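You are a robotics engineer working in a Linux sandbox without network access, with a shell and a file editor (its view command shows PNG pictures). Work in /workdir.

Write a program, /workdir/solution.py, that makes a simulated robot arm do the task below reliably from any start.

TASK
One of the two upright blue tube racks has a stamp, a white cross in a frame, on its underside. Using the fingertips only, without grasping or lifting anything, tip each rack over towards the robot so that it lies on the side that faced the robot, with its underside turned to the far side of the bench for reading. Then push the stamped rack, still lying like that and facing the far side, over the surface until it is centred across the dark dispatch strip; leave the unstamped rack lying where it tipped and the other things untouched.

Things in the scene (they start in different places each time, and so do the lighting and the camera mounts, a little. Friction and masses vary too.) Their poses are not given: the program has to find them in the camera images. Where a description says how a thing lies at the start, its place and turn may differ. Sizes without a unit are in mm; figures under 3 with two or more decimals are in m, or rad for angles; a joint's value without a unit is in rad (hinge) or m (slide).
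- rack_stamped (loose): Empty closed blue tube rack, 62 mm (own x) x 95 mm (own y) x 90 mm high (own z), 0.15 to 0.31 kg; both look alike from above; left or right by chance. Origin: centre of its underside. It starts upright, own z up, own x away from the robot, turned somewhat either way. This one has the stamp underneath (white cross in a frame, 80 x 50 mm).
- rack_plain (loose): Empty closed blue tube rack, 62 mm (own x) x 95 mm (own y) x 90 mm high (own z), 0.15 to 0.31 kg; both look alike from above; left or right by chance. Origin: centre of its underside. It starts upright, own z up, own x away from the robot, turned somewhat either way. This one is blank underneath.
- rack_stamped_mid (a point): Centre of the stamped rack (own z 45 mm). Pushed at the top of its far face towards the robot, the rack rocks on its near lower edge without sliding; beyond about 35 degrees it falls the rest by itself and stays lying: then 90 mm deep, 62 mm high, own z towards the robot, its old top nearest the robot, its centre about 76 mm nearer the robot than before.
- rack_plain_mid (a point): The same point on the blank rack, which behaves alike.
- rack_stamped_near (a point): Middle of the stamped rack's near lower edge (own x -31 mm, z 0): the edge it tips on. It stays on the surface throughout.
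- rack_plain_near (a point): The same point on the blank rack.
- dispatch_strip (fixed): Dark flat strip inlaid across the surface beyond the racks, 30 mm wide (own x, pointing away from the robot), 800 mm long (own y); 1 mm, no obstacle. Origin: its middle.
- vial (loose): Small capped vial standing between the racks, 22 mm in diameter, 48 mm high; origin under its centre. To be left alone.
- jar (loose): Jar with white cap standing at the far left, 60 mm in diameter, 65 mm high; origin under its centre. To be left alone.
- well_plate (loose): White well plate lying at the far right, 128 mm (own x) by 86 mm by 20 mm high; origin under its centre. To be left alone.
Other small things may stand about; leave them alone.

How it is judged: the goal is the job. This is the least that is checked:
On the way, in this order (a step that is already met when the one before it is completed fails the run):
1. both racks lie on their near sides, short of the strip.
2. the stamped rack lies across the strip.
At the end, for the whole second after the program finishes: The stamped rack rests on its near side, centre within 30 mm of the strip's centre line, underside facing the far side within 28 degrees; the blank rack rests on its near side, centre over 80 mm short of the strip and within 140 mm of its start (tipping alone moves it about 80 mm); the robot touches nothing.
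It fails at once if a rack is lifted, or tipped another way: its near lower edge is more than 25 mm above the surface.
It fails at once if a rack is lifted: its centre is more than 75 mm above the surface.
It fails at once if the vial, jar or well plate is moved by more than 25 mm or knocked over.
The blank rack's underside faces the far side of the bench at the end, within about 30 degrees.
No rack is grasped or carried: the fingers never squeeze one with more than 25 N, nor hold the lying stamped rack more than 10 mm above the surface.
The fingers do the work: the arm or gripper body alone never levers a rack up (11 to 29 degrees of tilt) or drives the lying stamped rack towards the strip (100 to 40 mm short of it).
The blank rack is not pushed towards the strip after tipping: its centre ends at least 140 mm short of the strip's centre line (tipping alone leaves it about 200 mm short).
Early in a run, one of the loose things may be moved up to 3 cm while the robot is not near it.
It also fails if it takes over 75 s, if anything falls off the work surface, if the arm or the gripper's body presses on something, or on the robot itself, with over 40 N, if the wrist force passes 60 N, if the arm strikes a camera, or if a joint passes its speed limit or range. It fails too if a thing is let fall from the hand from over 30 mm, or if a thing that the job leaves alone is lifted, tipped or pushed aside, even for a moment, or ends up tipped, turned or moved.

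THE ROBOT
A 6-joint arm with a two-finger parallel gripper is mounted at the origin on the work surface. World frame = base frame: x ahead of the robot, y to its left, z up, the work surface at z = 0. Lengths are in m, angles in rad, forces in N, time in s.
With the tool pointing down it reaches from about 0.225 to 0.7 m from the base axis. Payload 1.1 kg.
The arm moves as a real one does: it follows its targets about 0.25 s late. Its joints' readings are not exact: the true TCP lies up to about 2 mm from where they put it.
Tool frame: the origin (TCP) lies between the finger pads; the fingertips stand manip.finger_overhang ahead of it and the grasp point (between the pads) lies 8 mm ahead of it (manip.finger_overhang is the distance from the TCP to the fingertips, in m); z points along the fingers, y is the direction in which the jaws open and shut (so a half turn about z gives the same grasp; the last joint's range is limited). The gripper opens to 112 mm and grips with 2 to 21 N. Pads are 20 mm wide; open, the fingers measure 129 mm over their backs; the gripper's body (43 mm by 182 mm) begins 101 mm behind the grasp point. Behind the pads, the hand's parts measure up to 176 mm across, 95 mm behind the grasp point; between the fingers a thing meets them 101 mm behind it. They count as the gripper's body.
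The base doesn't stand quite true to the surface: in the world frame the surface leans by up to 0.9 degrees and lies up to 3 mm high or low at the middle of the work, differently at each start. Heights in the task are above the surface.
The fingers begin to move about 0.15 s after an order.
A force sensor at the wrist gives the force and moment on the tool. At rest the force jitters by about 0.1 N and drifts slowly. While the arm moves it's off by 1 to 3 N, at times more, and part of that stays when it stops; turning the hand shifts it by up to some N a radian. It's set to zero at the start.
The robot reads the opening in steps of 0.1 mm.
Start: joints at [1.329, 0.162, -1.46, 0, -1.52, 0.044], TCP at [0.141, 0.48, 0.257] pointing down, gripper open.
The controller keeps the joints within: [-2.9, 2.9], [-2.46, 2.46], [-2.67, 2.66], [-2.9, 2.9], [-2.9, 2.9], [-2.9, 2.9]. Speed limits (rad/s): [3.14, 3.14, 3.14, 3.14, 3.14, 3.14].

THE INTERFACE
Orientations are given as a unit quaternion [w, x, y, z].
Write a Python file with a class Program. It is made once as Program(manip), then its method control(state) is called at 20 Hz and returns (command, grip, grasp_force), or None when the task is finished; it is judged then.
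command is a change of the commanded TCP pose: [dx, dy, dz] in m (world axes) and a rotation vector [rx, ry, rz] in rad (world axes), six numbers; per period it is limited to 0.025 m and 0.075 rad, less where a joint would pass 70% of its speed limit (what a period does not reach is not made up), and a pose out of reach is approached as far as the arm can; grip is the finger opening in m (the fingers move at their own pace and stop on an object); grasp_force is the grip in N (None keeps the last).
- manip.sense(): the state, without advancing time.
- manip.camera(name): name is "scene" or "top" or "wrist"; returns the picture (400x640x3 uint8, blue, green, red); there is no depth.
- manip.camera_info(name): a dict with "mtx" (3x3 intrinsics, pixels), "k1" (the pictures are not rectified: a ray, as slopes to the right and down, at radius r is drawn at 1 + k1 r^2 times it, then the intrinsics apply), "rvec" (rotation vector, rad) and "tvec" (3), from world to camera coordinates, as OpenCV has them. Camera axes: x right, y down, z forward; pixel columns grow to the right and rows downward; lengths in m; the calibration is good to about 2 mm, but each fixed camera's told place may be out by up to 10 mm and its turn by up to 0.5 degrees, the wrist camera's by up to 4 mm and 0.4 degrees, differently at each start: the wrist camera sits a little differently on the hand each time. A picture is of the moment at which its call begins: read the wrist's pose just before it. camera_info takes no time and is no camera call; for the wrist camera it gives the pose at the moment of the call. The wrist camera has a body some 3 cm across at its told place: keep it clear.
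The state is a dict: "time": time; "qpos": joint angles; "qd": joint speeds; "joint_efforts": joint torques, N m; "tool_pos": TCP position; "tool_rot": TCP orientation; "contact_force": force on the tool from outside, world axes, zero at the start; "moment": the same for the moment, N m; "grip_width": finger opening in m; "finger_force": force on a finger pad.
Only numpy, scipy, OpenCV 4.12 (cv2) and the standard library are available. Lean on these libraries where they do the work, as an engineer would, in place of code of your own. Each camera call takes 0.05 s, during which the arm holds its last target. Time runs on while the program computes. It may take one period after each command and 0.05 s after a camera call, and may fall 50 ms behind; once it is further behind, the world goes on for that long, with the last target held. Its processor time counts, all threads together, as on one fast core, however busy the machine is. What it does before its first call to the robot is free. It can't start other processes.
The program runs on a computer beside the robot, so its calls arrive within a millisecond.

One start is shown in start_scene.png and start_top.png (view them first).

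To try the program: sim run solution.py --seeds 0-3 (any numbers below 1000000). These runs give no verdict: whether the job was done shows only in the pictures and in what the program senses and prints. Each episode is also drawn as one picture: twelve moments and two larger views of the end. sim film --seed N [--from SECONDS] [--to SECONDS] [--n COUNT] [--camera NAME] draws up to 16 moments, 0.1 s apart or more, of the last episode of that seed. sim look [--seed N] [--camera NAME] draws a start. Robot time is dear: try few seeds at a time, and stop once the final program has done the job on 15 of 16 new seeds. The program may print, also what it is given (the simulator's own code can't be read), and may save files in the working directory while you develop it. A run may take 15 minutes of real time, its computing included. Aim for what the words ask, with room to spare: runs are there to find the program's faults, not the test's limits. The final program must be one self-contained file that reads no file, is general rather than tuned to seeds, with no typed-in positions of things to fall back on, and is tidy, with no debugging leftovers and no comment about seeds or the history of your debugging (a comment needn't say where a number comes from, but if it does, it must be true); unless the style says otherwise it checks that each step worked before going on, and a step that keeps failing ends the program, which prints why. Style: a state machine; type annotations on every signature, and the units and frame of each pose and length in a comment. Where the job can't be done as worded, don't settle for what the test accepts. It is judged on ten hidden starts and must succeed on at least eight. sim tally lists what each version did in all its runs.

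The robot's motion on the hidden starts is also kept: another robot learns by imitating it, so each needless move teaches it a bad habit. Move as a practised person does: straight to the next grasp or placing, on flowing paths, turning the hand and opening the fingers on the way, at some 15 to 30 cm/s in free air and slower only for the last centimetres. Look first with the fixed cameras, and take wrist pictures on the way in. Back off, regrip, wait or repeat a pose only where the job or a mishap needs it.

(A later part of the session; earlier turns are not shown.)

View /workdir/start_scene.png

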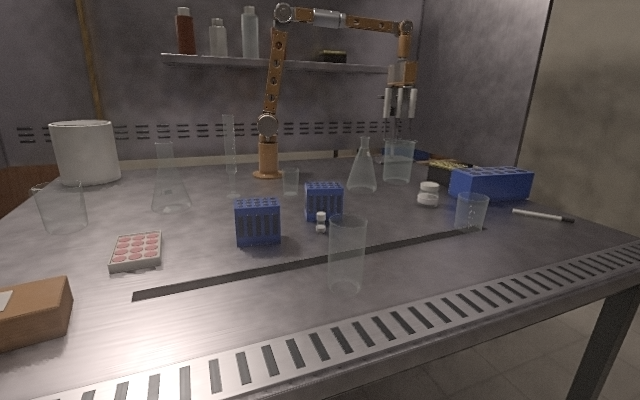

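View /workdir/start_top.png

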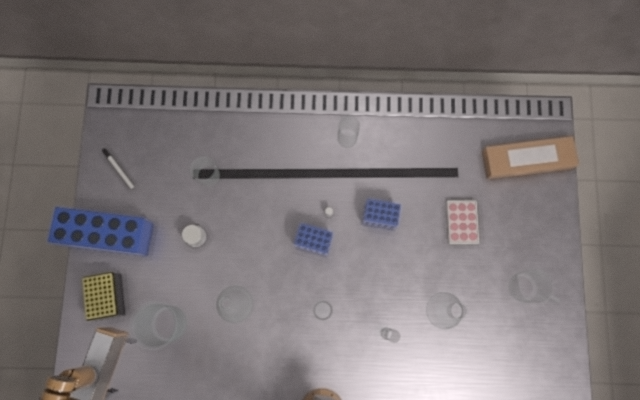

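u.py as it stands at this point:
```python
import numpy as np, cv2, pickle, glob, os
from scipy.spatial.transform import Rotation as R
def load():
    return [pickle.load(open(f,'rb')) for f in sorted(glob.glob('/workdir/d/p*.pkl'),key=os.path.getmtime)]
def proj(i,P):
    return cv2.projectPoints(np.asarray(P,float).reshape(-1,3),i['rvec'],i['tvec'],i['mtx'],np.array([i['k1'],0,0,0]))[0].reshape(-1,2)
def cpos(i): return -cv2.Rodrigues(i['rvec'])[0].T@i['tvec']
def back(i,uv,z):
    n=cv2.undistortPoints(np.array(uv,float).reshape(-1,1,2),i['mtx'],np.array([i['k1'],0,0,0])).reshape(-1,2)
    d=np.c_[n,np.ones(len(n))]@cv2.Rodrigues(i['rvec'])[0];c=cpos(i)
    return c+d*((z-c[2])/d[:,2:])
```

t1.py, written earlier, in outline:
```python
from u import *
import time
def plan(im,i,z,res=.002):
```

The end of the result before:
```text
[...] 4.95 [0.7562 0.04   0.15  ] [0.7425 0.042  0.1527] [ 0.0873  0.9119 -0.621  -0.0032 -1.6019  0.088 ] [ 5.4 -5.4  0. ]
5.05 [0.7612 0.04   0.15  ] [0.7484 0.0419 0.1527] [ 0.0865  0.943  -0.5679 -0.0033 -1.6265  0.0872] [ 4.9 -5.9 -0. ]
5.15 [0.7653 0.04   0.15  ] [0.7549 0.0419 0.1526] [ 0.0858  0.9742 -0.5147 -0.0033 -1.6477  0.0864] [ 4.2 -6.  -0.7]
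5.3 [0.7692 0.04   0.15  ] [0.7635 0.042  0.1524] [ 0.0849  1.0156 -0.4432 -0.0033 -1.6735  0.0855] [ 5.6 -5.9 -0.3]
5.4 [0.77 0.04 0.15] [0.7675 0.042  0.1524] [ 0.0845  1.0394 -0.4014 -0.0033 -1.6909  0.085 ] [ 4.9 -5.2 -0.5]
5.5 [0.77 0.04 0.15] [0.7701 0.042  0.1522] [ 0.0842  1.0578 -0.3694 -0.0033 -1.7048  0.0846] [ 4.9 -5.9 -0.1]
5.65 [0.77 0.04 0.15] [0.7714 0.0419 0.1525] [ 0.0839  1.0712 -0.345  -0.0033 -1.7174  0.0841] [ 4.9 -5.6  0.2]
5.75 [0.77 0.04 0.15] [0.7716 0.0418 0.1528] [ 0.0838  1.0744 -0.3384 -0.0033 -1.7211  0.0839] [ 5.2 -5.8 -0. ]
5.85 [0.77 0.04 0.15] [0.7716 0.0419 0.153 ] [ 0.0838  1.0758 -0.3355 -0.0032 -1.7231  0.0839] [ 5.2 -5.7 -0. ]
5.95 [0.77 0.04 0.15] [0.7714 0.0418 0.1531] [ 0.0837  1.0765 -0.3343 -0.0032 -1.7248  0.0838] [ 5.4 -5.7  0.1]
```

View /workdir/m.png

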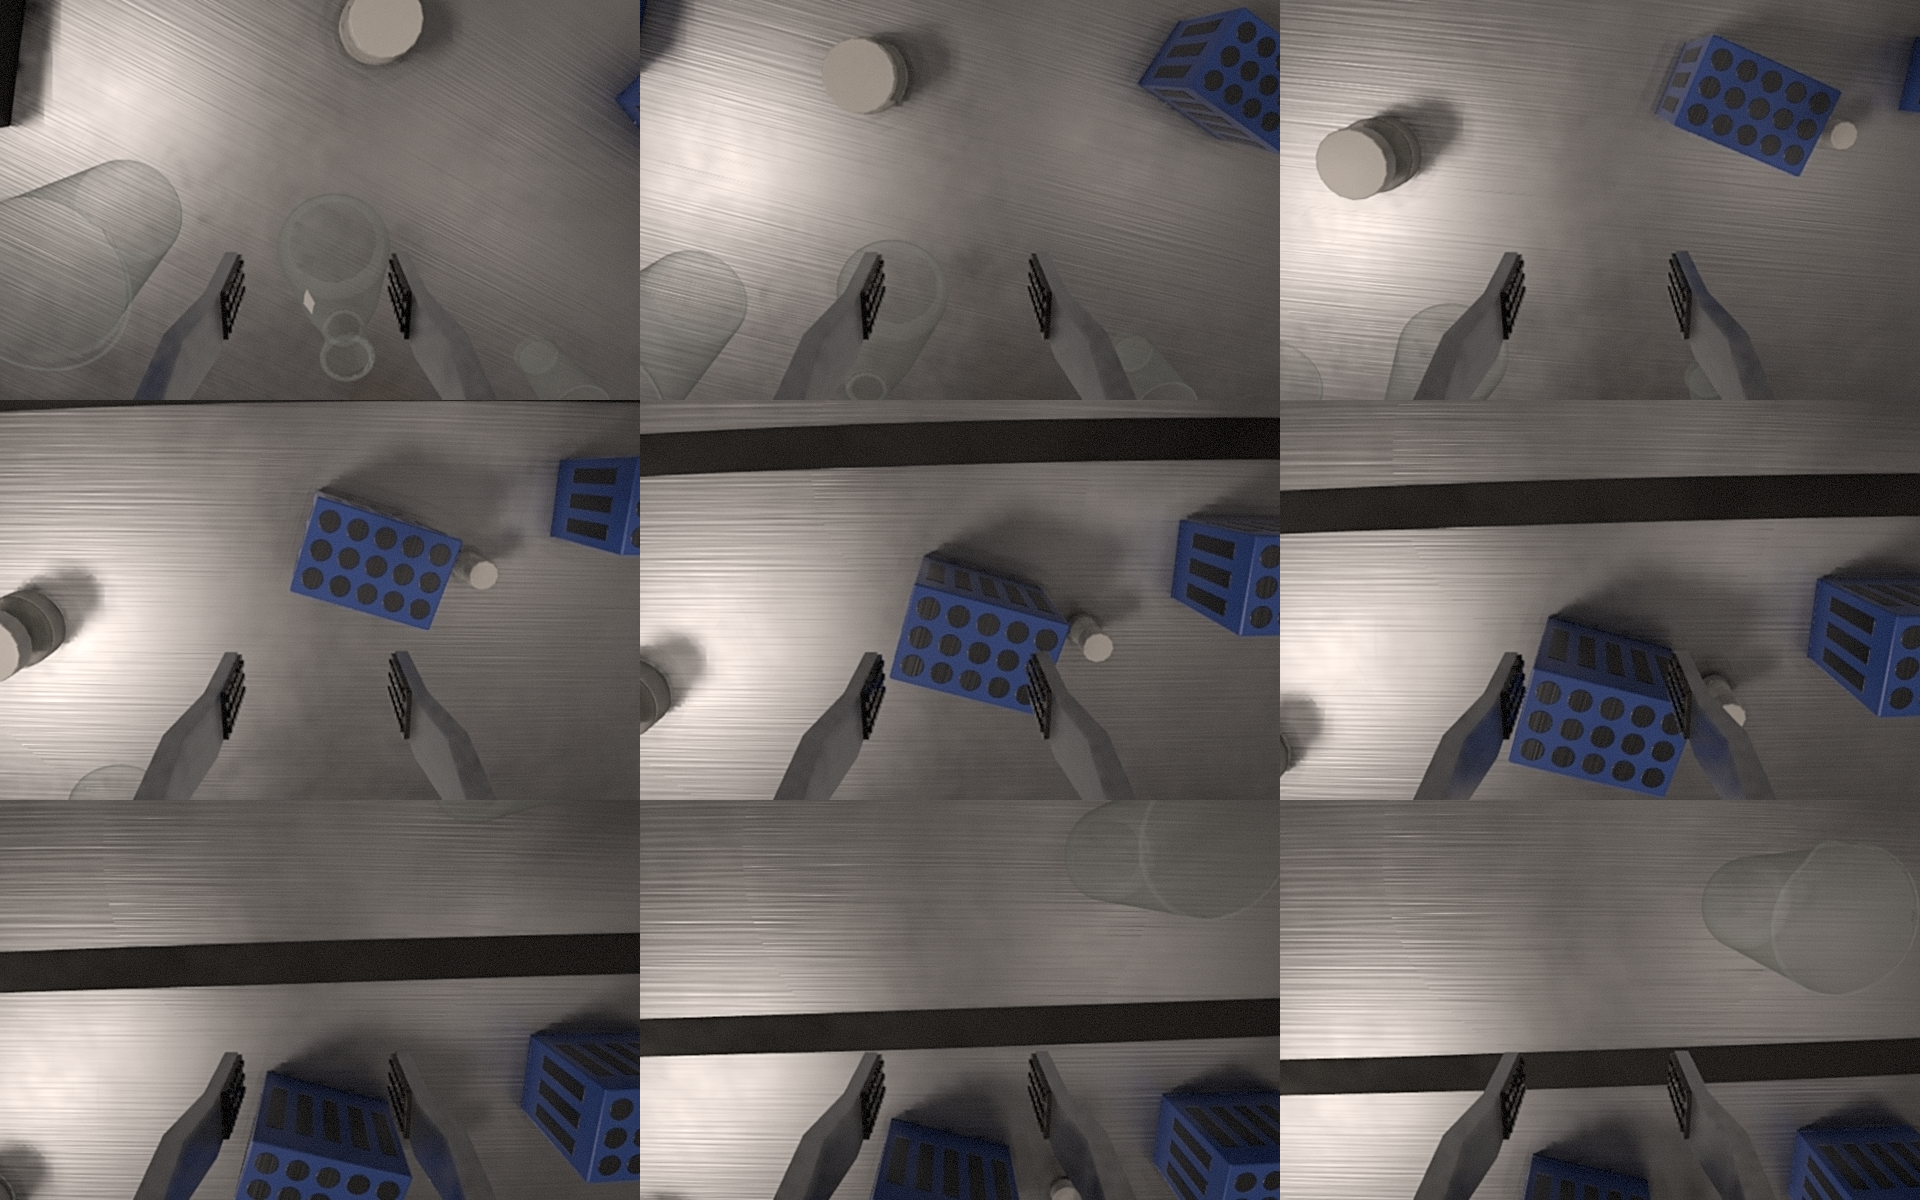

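```bash
cd /workdir; cat > part1.py <<'E'
"""Tip two tube racks over, read their undersides, and push the stamped one onto the strip.

Unless a comment says otherwise, lengths are in m, angles in rad, times in s, and
positions in the world frame (x ahead of the robot, y to its left, z up). A yaw is a
turn about world z. A hand pose is [x, y, z, yaw]: the point midway between the two
fingertips, with the fingers pointing down and the tool's x axis at that yaw.
"""
from __future__ import annotations

import itertools
from dataclasses import dataclass, replace
from enum import Enum, auto
from typing import Any, Callable

import cv2
import numpy as np
from scipy import ndimage, optimize, stats
from scipy.spatial.transform import Rotation

cv2.setNumThreads(1)

Array = np.ndarray
Size = tuple[float, float, float]  # m: depth along the yaw, width across it, height

# The things.
UPRIGHT: Size = (0.062, 0.095, 0.090)
LYING: Size = (0.090, 0.095, 0.062)
PLATE: Size = (0.128, 0.086, 0.020)
VIAL: Size = (0.022, 0.022, 0.048)
JAR: Size = (0.060, 0.060, 0.065)

# The hand.
OPENING = 0.060          # m between the pads: two contacts well apart keep a rack square
FINGER_HALF = 0.010      # m, half a finger's width along tool x
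FINGER_THICK = 0.009     # m, a fingertip's thickness along tool y

# Vision.
PLAN_STEP = 0.002                    # m per pixel of a plan (a picture redrawn from above)
BENCH_CENTRE = np.array([0.55, 0.0])  # m, world: the part of the bench that is searched
BENCH_HALF = (0.22, 0.50)            # m, its half extents along world x and y
SEARCH = 0.050                       # m, how far a thing is sought from where it is expected
BLUE = 0.10                          # least blue minus red of a rack, in bench brightnesses
PINK = 0.10                          # least red minus green of a well, in bench brightnesses


def heading(yaw: float | Array) -> Array:
    """Horizontal unit vector(s) [x, y], world frame, at the given yaw(s)."""
    return np.stack([np.cos(yaw), np.sin(yaw)], axis=-1)


@dataclass(frozen=True)
class Thing:
    """A box, or a cylinder if its depth and width are equal, standing on the bench."""

    xy: Array         # m, world: centre of the footprint
    yaw: float        # rad, world: direction of the depth
    size: Size
    z: float = 0.0    # m, world: height of the bench under it

    def points(self, local: Array) -> Array:
        """World points (m) of points given in fractions of the size, from the footprint's centre."""
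        own = local * self.size
        flat = own[:, :1] * heading(self.yaw) + own[:, 1:2] * heading(self.yaw + np.pi / 2)
        return np.column_stack([self.xy + flat, self.z + own[:, 2]])

    def corners(self) -> Array:
        """The eight corners, m, world."""
        return self.points(np.array(list(itertools.product((-0.5, 0.5), (-0.5, 0.5), (0, 1)))))

    def discs(self) -> Array:
        """The footprint's outline as discs [x, y, radius], m, world."""
        if self.size[0] == self.size[1]:
            return np.array([[*self.xy, self.size[0] / 2]])
        rim = [(u, v, 0) for u in np.linspace(-0.5, 0.5, 7) for v in np.linspace(-0.5, 0.5, 7)
               if max(abs(u), abs(v)) == 0.5]
        return self.points(np.array(rim)) * [1, 1, 0]

    def moved(self, shift: Array) -> Thing:
        """The same thing, shifted by [dx, dy] (m, world)."""
        return replace(self, xy=self.xy + shift)

    def tipped(self) -> Thing:
        """Where this upright rack will lie once it has fallen over its near lower edge."""
        travel = (UPRIGHT[0] + LYING[0]) / 2
        return replace(self.moved(-travel * heading(self.yaw)), size=LYING)


@dataclass(frozen=True)
class Strip:
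    """The centre line of the dispatch strip."""

    xy: Array    # m, world: a point on the line
    yaw: float   # rad, world: the line's normal, pointing away from the robot

    def short_by(self, xy: Array) -> Array:
        """Distance (m) by which world points are short of the line."""
        return (self.xy - xy) @ heading(self.yaw)


# ---------------------------------------------------------------------------- vision


class View:
    """One calibrated picture, white-balanced so that the bench is about (1, 1, 1)."""

    def __init__(self, image: Array, info: dict[str, Any]) -> None:
        self.mtx = np.asarray(info["mtx"], float)
        self.dist = np.array([info["k1"], 0.0, 0.0, 0.0])
        self.rvec = np.asarray(info["rvec"], float)   # rad, world to camera
        self.tvec = np.asarray(info["tvec"], float)   # m, world to camera
        self.rot = cv2.Rodrigues(self.rvec)[0]
        self.eye = -self.rot.T @ self.tvec            # m, world
        sample = image[::8, ::8].reshape(-1, 3).astype(np.float32) + 1
        grey = sample[np.ptp(sample, axis=1) < 0.3 * sample.max(axis=1)]
        self.image = cv2.transform(image.astype(np.float32), np.diag(1 / np.median(grey, axis=0)))
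        self.blue = self.image[..., 0] - self.image[..., 2]
        self.clear = np.ones(image.shape[:2], np.float32)  # 0 where something is in the way

    def project(self, points: Array) -> Array:
        """Pixels of world points (m)."""
        return cv2.projectPoints(points, self.rvec, self.tvec, self.mtx, self.dist)[0][:, 0]

    def unproject(self, pixel: Array, z: float) -> Array:
        """World [x, y] (m) of a pixel on the plane at world height z (m)."""
        slope = cv2.undistortPoints(pixel.reshape(1, 1, 2), self.mtx, self.dist).ravel()
        ray = self.rot.T @ np.append(slope, 1.0)
        return (self.eye + ray * (z - self.eye[2]) / ray[2])[:2]

    def density(self, point: Array) -> float:
        """Pixels per m at a world point (m)."""
        return self.mtx[0, 0] / (self.rot @ point + self.tvec)[2]

    def hide(self, points: Array) -> None:
        """Mark what the convex body with these world corners (m) covers as unknown."""
        cv2.fillConvexPoly(self.clear, cv2.convexHull(np.int32(self.project(points))), 0.0)

    def plan(self, centre: Array, half: tuple[float, float], z: float) -> Plan:
        """The plane at world height z, around a world centre, with half extents in x, y (m)."""
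        origin = centre - half
        to_camera = np.column_stack([self.rot[:, 1] * PLAN_STEP, self.rot[:, 0] * PLAN_STEP,
                                     self.rot @ np.append(origin, z) + self.tvec])
        shape = (int(2 * half[1] / PLAN_STEP) + 1, int(2 * half[0] / PLAN_STEP) + 1)
        maps = cv2.initUndistortRectifyMap(self.mtx, self.dist, np.linalg.inv(to_camera),
                                           np.eye(3), shape, cv2.CV_32FC1)
        image = cv2.remap(self.image, *maps, cv2.INTER_LINEAR, borderMode=cv2.BORDER_REPLICATE)
        return Plan(image, cv2.remap(self.clear, *maps, cv2.INTER_NEAREST) > 0, origin)


@dataclass(frozen=True)
class Plan:
    """A picture redrawn from above: rows run along world x, columns along world y."""

    image: Array
    clear: Array    # True where the camera saw the plane
    origin: Array   # m, world: [x, y] of the first pixel

    def world(self, row_col: Array) -> Array:
        """World [x, y] (m) of plan pixels."""
        return self.origin + PLAN_STEP * np.asarray(row_col, float)

    def blue(self) -> Array:
        """Mask of the racks' colour."""
        return np.uint8(self.image[..., 0] - self.image[..., 2] > BLUE)

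    def pink(self) -> Array:
        """Mask of the wells' colour."""
        return np.uint8(self.image[..., 2] - self.image[..., 1] > PINK)

    def log_grey(self) -> Array:
        """Smoothed log brightness."""
        return cv2.GaussianBlur(np.log(self.image[..., 1:].mean(axis=2) + 0.08), (0, 0), 0.7)

    def rectangles(self, mask: Array) -> list[tuple[Array, Array, float]]:
        """Each blob's centre (m, world), short and long side (m), and the short side's yaw."""
        joined = cv2.morphologyEx(mask, cv2.MORPH_CLOSE, np.ones((3, 3)))
        found = []
        for contour in cv2.findContours(joined, cv2.RETR_EXTERNAL, cv2.CHAIN_APPROX_SIMPLE)[0]:
            box = self.world(cv2.boxPoints(cv2.minAreaRect(contour))[:, ::-1])
            sides = sorted([box[1] - box[0], box[2] - box[1]], key=np.linalg.norm)
            yaw = (np.arctan2(sides[0][1], sides[0][0]) + np.pi / 2) % np.pi - np.pi / 2
            found.append((box.mean(axis=0), np.linalg.norm(sides, axis=1), yaw))
        return found


def find_racks(view: View) -> list[Thing]:
    """The upright racks in a picture from above."""
    plan = view.plan(BENCH_CENTRE, BENCH_HALF, UPRIGHT[2])
    guesses = [Thing(xy, yaw, UPRIGHT) for xy, sides, yaw in plan.rectangles(plan.blue())
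               if 0.050 < sides[0] < 0.105 and 0.085 < sides[1] < 0.130]
    return [rack for guess in guesses if (rack := locate_rack(view, guess)) is not None]


def find_plate(plan: Plan) -> Thing | None:
    """The well plate, if its whole block of pink wells is in the plan."""
    block = cv2.morphologyEx(plan.pink(), cv2.MORPH_CLOSE, np.ones((9, 9)))
    for xy, sides, yaw in plan.rectangles(block & plan.clear):
        if 0.068 < sides[0] < 0.092 and 0.104 < sides[1] < 0.134:
            return Thing(xy, yaw + np.pi / 2, PLATE)
    return None


def find_cap(plan: Plan, size: Size, allowed: Array) -> tuple[Thing, float]:
    """The likeliest round white cap of this size within the allowed pixels, and its score.

    A cap can be brighter or darker than the glaring bench, so the score adds up a round
    edge of either sign, a bright inside and a warm tint.
    """
    grey = plan.log_grey()
    gx, gy = (cv2.Sobel(grey, cv2.CV_32F, *order, scale=1 / 8) for order in ((1, 0), (0, 1)))
    coloured = cv2.dilate(plan.blue() | plan.pink(), np.ones((3, 3))) > 0
    plain = np.float32(plan.clear & ~coloured)
    gx, gy = np.array([gx, gy]) * plain / np.sqrt(gx**2 + gy**2 + 0.012**2)
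    radius = 0.96 * size[0] / 2 / PLAN_STEP  # px
    y, x = np.ogrid[-int(radius) - 4:int(radius) + 5, -int(radius) - 4:int(radius) + 5]
    distance, angle = np.hypot(x, y), np.arctan2(y, x)
    ring = np.exp(-0.5 * (distance - radius) ** 2)
    ring /= ring.sum()
    inside, outside = distance < radius, distance > radius + 2
    warmth = (plan.image[..., 2] - plan.image[..., 0]) * plain

    def correlate(image: Array, kernel: Array) -> Array:
        return cv2.filter2D(image, -1, kernel)

    roundness = (correlate(gx**2 - gy**2, ring * np.cos(2 * angle))
                 + correlate(2 * gx * gy, ring * np.sin(2 * angle)))
    bright = -correlate(gx, ring * np.cos(angle)) - correlate(gy, ring * np.sin(angle))
    tint = correlate(warmth, inside / inside.sum() - outside / outside.sum())
    score = roundness + (0.6 if size == VIAL else 0.1) * bright + np.clip(12 * tint, -0.4, 0.4)
    score *= allowed & (cv2.erode(plain, np.ones((5, 5))) > 0)
    peak = np.unravel_index(np.argmax(score), score.shape)
    return Thing(plan.world(peak), 0.0, size), float(score[peak])


def find_strip(plan: Plan, least_length: float) -> Strip | None:
    """The strip, as a line through the darkest 30 mm band of each column; length in m."""
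    grey = cv2.blur(plan.log_grey(), (3, 11))
    step = 14  # px from the band's middle to the bench on either side
    darkness = np.minimum(np.roll(grey, step, 0), np.roll(grey, -step, 0)) - grey
    seen = np.uint8(plan.clear & (plan.blue() == 0))
    darkness *= cv2.erode(seen, np.ones((2 * step + 1, 1)), borderValue=0)
    darkness = cv2.blur(darkness, (1, 7))
    columns = np.flatnonzero(darkness.max(axis=0) > 0.3)[::3]
    if len(columns) < 5:
        return None
    x, y = plan.world(np.column_stack([darkness.argmax(axis=0)[columns], columns])).T
    slope, intercept = stats.siegelslopes(x, y)
    on_line = np.abs(x - slope * y - intercept) < 0.005
    if 3 * PLAN_STEP * on_line.sum() < least_length:
        return None
    slope, intercept = np.polyfit(y[on_line], x[on_line], 1)
    return Strip(np.array([intercept, 0.0]), -np.arctan(slope))


def match_outline(view: View, rack: Thing) -> Thing | None:
    """The rack shifted, by SEARCH at most, to where its outline best covers the blue."""
    middle = rack.points(np.array([[0, 0, 0.7]]))[0]
    zoom = 1 / (0.0025 * view.density(middle))
    reach, rim = int(SEARCH / 0.0025), 4  # px after zooming
    corners = view.project(rack.corners()) * zoom
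    low = corners.min(axis=0) - rim
    width, height = np.int32(np.ptp(corners, axis=0)) + 2 * rim
    if max(width, height) > 200:
        return None
    body = np.zeros((height, width), np.float32)
    cv2.fillConvexPoly(body, cv2.convexHull(np.int32(np.round(corners - low))), 1.0)
    template = 2 * body - cv2.dilate(body, np.ones((2 * rim - 1, 2 * rim - 1)))
    warp = np.column_stack([zoom * np.eye(2), reach - low])
    shape = (width + 2 * reach, height + 2 * reach)
    blue = np.float32(cv2.warpAffine(view.blue, warp, shape) > BLUE)
    blue = cv2.morphologyEx(blue, cv2.MORPH_CLOSE, np.ones((7, 7)))
    evidence = (2 * blue - 1) * cv2.warpAffine(view.clear, warp, shape)
    _, best, _, place = cv2.minMaxLoc(cv2.matchTemplate(evidence, template, cv2.TM_CCORR))
    if best < 0.4 * body.sum():
        return None
    pixel = view.project(middle[None])[0] + (np.array(place) - reach) / zoom
    return rack.moved(view.unproject(pixel, middle[2]) - middle[:2])


def edge_samples(view: View, rack: Thing) -> tuple[Array, Array]:
    """Points on the rack's outline and top rim (fractions of its size) and their outward
    normals in the picture."""
    faces = [(axis, side) for axis in range(3) for side in (-1, 1)]
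    centre = np.array([0, 0, 0.5])
    face_points = rack.points(np.array([centre + 0.5 * s * np.eye(3)[a] for a, s in faces]))
    outward = face_points - rack.points(centre[None])
    facing = dict(zip(faces, np.sum(outward * (view.eye - face_points), axis=1) > 0))
    pixels = dict(zip(faces, view.project(face_points)))
    points, normals = [], []
    for first, second in itertools.combinations(faces, 2):
        on_top = second == (2, 1)
        if first[0] == second[0] or not (on_top or facing[first] != facing[second]):
            continue
        edge = np.tile(centre, (12, 1))
        edge[:, first[0]] += first[1] / 2
        edge[:, second[0]] += second[1] / 2
        edge[:, 3 - first[0] - second[0]] += np.linspace(-0.42, 0.42, 12)
        start, end = view.project(rack.points(edge[[0, -1]]))
        normal = (end - start)[::-1] * [1, -1] / (np.linalg.norm(end - start) + 1e-9)
        inner = pixels[second if facing[second] else first]
        points.append(edge)
        normals.append(np.tile(normal * np.sign(normal @ (start - inner)), (12, 1)))
    return np.vstack(points), np.vstack(normals)


def fit_edges(view: View, rack: Thing, reach: float, bench_z: float) -> tuple[Thing, int]:
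    """Fit the rack to the places, within reach (m) of its edges, where the blue falls away.

    bench_z (m, world) is the expected bench height. Also returns how many points agree.
    """
    local, normals = edge_samples(view, rack)
    density = view.density(np.append(rack.xy, rack.size[2]))
    offsets = np.linspace(-1, 1, 25) * (reach * density + 1)  # px
    pixels = view.project(rack.points(local))
    probes = np.float32(pixels[:, None] + offsets[:, None] * normals[:, None])
    profile = cv2.remap(view.blue, probes, None, cv2.INTER_LINEAR)
    drop = -ndimage.gaussian_filter1d(profile, 1.5, axis=1, order=1, mode="nearest")
    peak = drop.argmax(axis=1)
    usable = ((cv2.remap(view.clear, probes, None, cv2.INTER_NEAREST).min(axis=1) > 0)
              & (peak > 0) & (peak < len(offsets) - 1) & (np.ptp(profile, axis=1) > BLUE / 2))
    if usable.sum() < 12:
        return rack, 0
    targets = (pixels + offsets[peak, None] * normals)[usable]
    strength = np.maximum(drop.max(axis=1)[usable], 1e-6)
    weight = np.minimum(strength / np.percentile(strength, 75), 1.0)
    local, normals = local[usable], normals[usable]
    noise = max(0.001 * density, 0.6)  # px

    def posed(p: Array) -> Thing:
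        return Thing(p[:2].copy(), p[2], rack.size, p[3])

    def misses(p: Array) -> Array:
        return np.sum((view.project(posed(p).points(local)) - targets) * normals, axis=1) / noise

    def residuals(p: Array) -> Array:
        miss = misses(p)
        return np.append(weight * miss / np.sqrt(1 + np.abs(miss) + 0.1 * miss**2),
                         (p[3] - bench_z) / 0.004)

    fit = optimize.least_squares(residuals, [*rack.xy, rack.yaw, rack.z], method="lm",
                                 x_scale=[1, 1, 20, 1], ftol=1e-3, max_nfev=50).x
    return posed(fit), int(np.sum(np.abs(misses(fit)) < 1.5))


def locate_rack(view: View, guess: Thing) -> Thing | None:
    """The rack's pose, if the picture shows it near the guess and in the same posture."""
    rack = match_outline(view, guess)
    if rack is None:
        return None
    for reach in (0.009, 0.004):
        rack, support = fit_edges(view, rack, reach, guess.z)
    return rack if support >= 24 and abs(rack.z) < 0.018 else None
E
cat > t4.py <<'E'
from part1 import *
from u import load
import pickle,time
from t1 import S
np.set_printoptions(precision=4,suppress=True,linewidth=200)
def draw(im,v,t,c=(0,255,0),k=1):
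    P=v.project(t.corners())*k+(k-1)/2
    for i,j in itertools.combinations(range(8),2):
        if bin(i^j).count('1')==1: cv2.line(im,tuple(np.int32(P[i]*16)),tuple(np.int32(P[j]*16)),c,1,cv2.LINE_AA,4)
def survey(im,i):
    v=View(im,i);racks=find_racks(v)
    p=v.plan(BENCH_CENTRE,BENCH_HALF,0.);strip=find_strip(p,.3)
    plate=find_plate(v.plan(BENCH_CENTRE,BENCH_HALF,.02))
    caps=[]
    for size in (JAR,VIAL):
        p=v.plan(BENCH_CENTRE,BENCH_HALF,size[2]);W=p.world(np.stack(np.indices(p.clear.shape),-1))
        al=(strip.short_by(W)>.04)&(W[...,0]>.35)
        for c,_ in caps: al&=np.linalg.norm(W-c.xy,axis=-1)>.04
        caps.append(find_cap(p,size,al))
    return v,racks,strip,plate,caps
if __name__=='__main__':
  out=[];R_=[]
  for k,(im,i) in enumerate(S):
    t=time.process_time();v,racks,strip,plate,caps=survey(im,i);t=time.process_time()-t
    print(k,round(t,3),[np.r_[r.xy,r.yaw,r.z] for r in racks],strip.xy[0].round(3),round(strip.yaw,3),plate is not None,np.round([c[1] for c in caps],2))
    o=im.copy()
    for r in racks+[plate]+[c[0] for c in caps]:
        if r: draw(o,v,r)
    out.append(o[140:300,160:500])
  cv2.imwrite('m.png',np.vstack([np.hstack(out[i:i+6]) for i in range(0,48,6)]))
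  L,P=pickle.load(open('fly.pkl','rb'))
  racks=survey(*S[0])[1];out=[]
  for t,i,im in P[:9]:
    v=View(im,i);o=im.copy()
    for r in racks:
        t0=time.process_time();f=locate_rack(v,r)
        if f: print(round(t,2),np.r_[f.xy,f.yaw,f.z],round(time.process_time()-t0,3));draw(o,v,f)
    out.append(o)
  cv2.imwrite('m2.png',np.vstack([np.hstack(out[i:i+3]) for i in range(0,9,3)]))
E
OMP_NUM_THREADS=1 python3 t4.py
```

View /workdir/m.png

View /workdir/m2.png

```text
0 0.249 [array([ 0.594 , -0.1655,  0.0006,  0.0012]), array([ 0.5544,  0.042 , -0.2807,  0.0017])] 0.679 0.026 True [1.13 1.54]
1 0.222 [array([ 0.5503, -0.127 ,  0.2753, -0.0011]), array([ 0.4734,  0.2555,  0.1985, -0.0008])] 0.681 -0.038 True [1.24 1.88]
2 0.144 [] 0.688 0.04 True [1.15 1.55]
3 0.171 [array([ 0.5278,  0.1377, -0.259 , -0.0015]), array([ 0.4833, -0.2407, -0.3746,  0.0009])] 0.701 0.039 True [0.59 1.37]
4 0.188 [array([ 0.5618,  0.2211, -0.0963, -0.0015]), array([ 0.47  , -0.0933,  0.1927, -0.0005])] 0.689 -0.021 True [0.77 1.66]
5 0.211 [array([ 0.5872, -0.266 , -0.2724,  0.0024]), array([ 0.5661,  0.0831, -0.3529, -0.0012])] 0.696 -0.021 True [0.95 1.39]
6 0.196 [array([ 0.5797, -0.1277,  0.0795,  0.001 ]), array([0.525 , 0.1102, 0.0595, 0.0009])] 0.698 -0.043 True [1.09 1.59]
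7 0.22 [array([ 0.5579, -0.1831, -0.3518,  0.0032]), array([ 0.5018,  0.2055,  0.1644, -0.0007])] 0.688 0.051 True [0.88 1.48]
8 0.206 [array([ 0.5471, -0.1412, -0.0538,  0.0005]), array([ 0.472 ,  0.1413, -0.0716, -0.0009])] 0.675 -0.051 True [1.37 1.86]
9 0.201 [array([0.59  , 0.1502, 0.2854, 0.0028]), array([ 0.5388, -0.1397,  0.065 , -0.0007])] 0.688 0.009 True [1.15 1.74]
10 0.191 [array([ 0.6027, -0.2026, -0.0976,  0.0002]), array([ 0.5263,  0.0792, -0.117 , -0.0006])] 0.711 -0.065 True [1.36 1.97]
11 0.203 [array([ 0.59  ,  0.0905, -0.4236, -0.001 ]), array([ 0.4639, -0.0114,  0.0651,  0.001 ]), array([ 0.4517,  0.4838, -1.7318,  0.0008])] 0.672 0.031 True [1.24 1.69]
12 0.201 [array([ 0.5946, -0.0764, -0.0989,  0.0026]), array([ 0.4667,  0.238 , -0.1537, -0.0004])] 0.678 -0.01 True [1.04 1.57]
13 0.2 [array([ 0.5613,  0.2692, -0.2372, -0.0002]), array([ 0.5387, -0.2371, -0.3173,  0.0013])] 0.691 0.016 True [1.   1.58]
14 0.204 [array([ 0.6045, -0.1361, -0.0431,  0.0011]), array([ 0.5353,  0.1004, -0.0044,  0.0013])] 0.71 -0.046 True [1.2 1.6]
15 0.239 [array([ 0.5329,  0.186 , -0.2327, -0.0014]), array([ 0.5182, -0.2038, -0.2717,  0.001 ]), array([ 0.4795,  0.4893, -1.7163,  0.0007])] 0.71 -0.022 True [0.98 0.88]
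16 0.222 [array([ 0.6175, -0.1315,  0.1291,  0.0006]), array([0.4654, 0.2362, 0.5274, 0.0011]), array([ 0.4375,  0.4841, -1.7044,  0.0007])] 0.676 0.045 True [0.94 1.44]
17 0.207 [array([ 0.5548,  0.2312,  0.1564, -0.0004]), array([ 0.4915, -0.1216,  0.1319, -0.0007])] 0.707 -0.009 True [1.24 1.79]
18 0.222 [array([ 0.6534, -0.2153, -0.333 ,  0.0029]), array([ 0.4949,  0.5062, -1.7611,  0.0009]), array([ 0.4744,  0.0277, -0.2781,  0.0002])] 0.718 0.005 True [1.24 1.91]
19 0.257 [array([ 0.4479,  0.2556,  0.089 , -0.0014]), array([ 0.4381, -0.1115, -0.3104,  0.0006])] 0.679 -0.003 True [0.81 1.3 ]
20 0.212 [array([ 0.4856, -0.1754, -0.1724,  0.    ])] 0.683 0.033 True [1.26 1.69]
21 0.242 [array([ 0.5799, -0.1507, -0.3409,  0.0028]), array([ 0.5389,  0.1992, -0.0071, -0.0016])] 0.663 -0.009 True [0.67 1.34]
22 0.261 [array([ 0.5614, -0.1961, -0.1404,  0.0021]), array([0.5125, 0.1369, 0.2619, 0.0011])] 0.682 0.006 True [1.11 1.7 ]
23 0.236 [array([ 0.5991,  0.036 , -0.2748,  0.0004]), array([ 0.5374, -0.1356, -0.1306,  0.0002])] 0.7 -0.017 True [1.25 1.69]
24 0.236 [array([ 0.586 , -0.2003, -0.0009,  0.0011]), array([ 0.5172,  0.1773, -0.2315, -0.0018])] 0.669 -0.068 True [0.76 1.46]
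25 0.207 [array([ 0.6291, -0.2626, -0.1718, -0.0002]), array([0.4876, 0.1696, 0.1739, 0.    ])] 0.712 0.042 True [1.04 1.62]
26 0.235 [array([ 0.5207, -0.0837, -0.0187,  0.0015]), array([0.5191, 0.1873, 0.2653, 0.0012])] 0.691 -0.014 True [1.05 1.68]
27 0.251 [array([ 0.6549, -0.0273,  0.1903,  0.002 ]), array([ 0.5367,  0.1323,  0.0047, -0.0011])] 0.717 0.006 True [1.15 1.93]
28 0.275 [array([ 0.5399,  0.2396, -0.217 , -0.0006]), array([ 0.4638, -0.0979,  0.4151, -0.0015]), array([ 0.4583,  0.5333, -1.6779,  0.0019])] 0.656 -0.036 True [0.9  1.45]
29 0.218 [array([ 0.5105,  0.1439,  0.0395, -0.0006]), array([ 0.4415, -0.17  ,  0.1029, -0.0009])] 0.696 0.064 True [0.85 1.87]
30 0.2 [array([ 0.5248, -0.1586, -0.2917,  0.0014]), array([0.4624, 0.1138, 0.0406, 0.0014])] 0.67 0.046 True [0.91 1.44]
31 0.202 [array([ 0.5101,  0.1021, -0.2725, -0.0016]), array([ 0.4623, -0.0321,  0.2319,  0.0014])] 0.661 -0.042 True [0.61 0.51]
32 0.213 [array([0.6332, 0.2562, 0.1199, 0.0005]), array([ 0.501 , -0.0251,  0.2074,  0.003 ])] 0.72 0.018 True [0.74 1.36]
33 0.184 [array([ 0.6209, -0.1171,  0.0401,  0.0033]), array([ 0.4828,  0.0342, -0.225 ,  0.0012])] 0.703 0.012 True [0.76 1.21]
34 0.197 [array([0.5788, 0.1333, 0.0198, 0.0001]), array([ 0.5536, -0.1743,  0.0237, -0.0002])] 0.672 0.021 True [1.05 1.58]
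35 0.243 [array([ 0.5949, -0.2571,  0.2025, -0.0006]), array([0.514 , 0.0416, 0.0962, 0.003 ])] 0.677 -0.026 True [1.16 1.73]
Traceback (most recent call last):
  File "/workdir/t4.py", line 24, in <module>
    t=time.process_time();v,racks,strip,plate,caps=survey(im,i);t=time.process_time()-t
                                                   ~~~~~~^^^^^^
  File "/workdir/t4.py", line 17, in survey
    al=(strip.short_by(W)>.04)&(W[...,0]>.35)
        ^^^^^^^^^^^^^^
AttributeError: 'NoneType' object has no attribute 'short_by'
```

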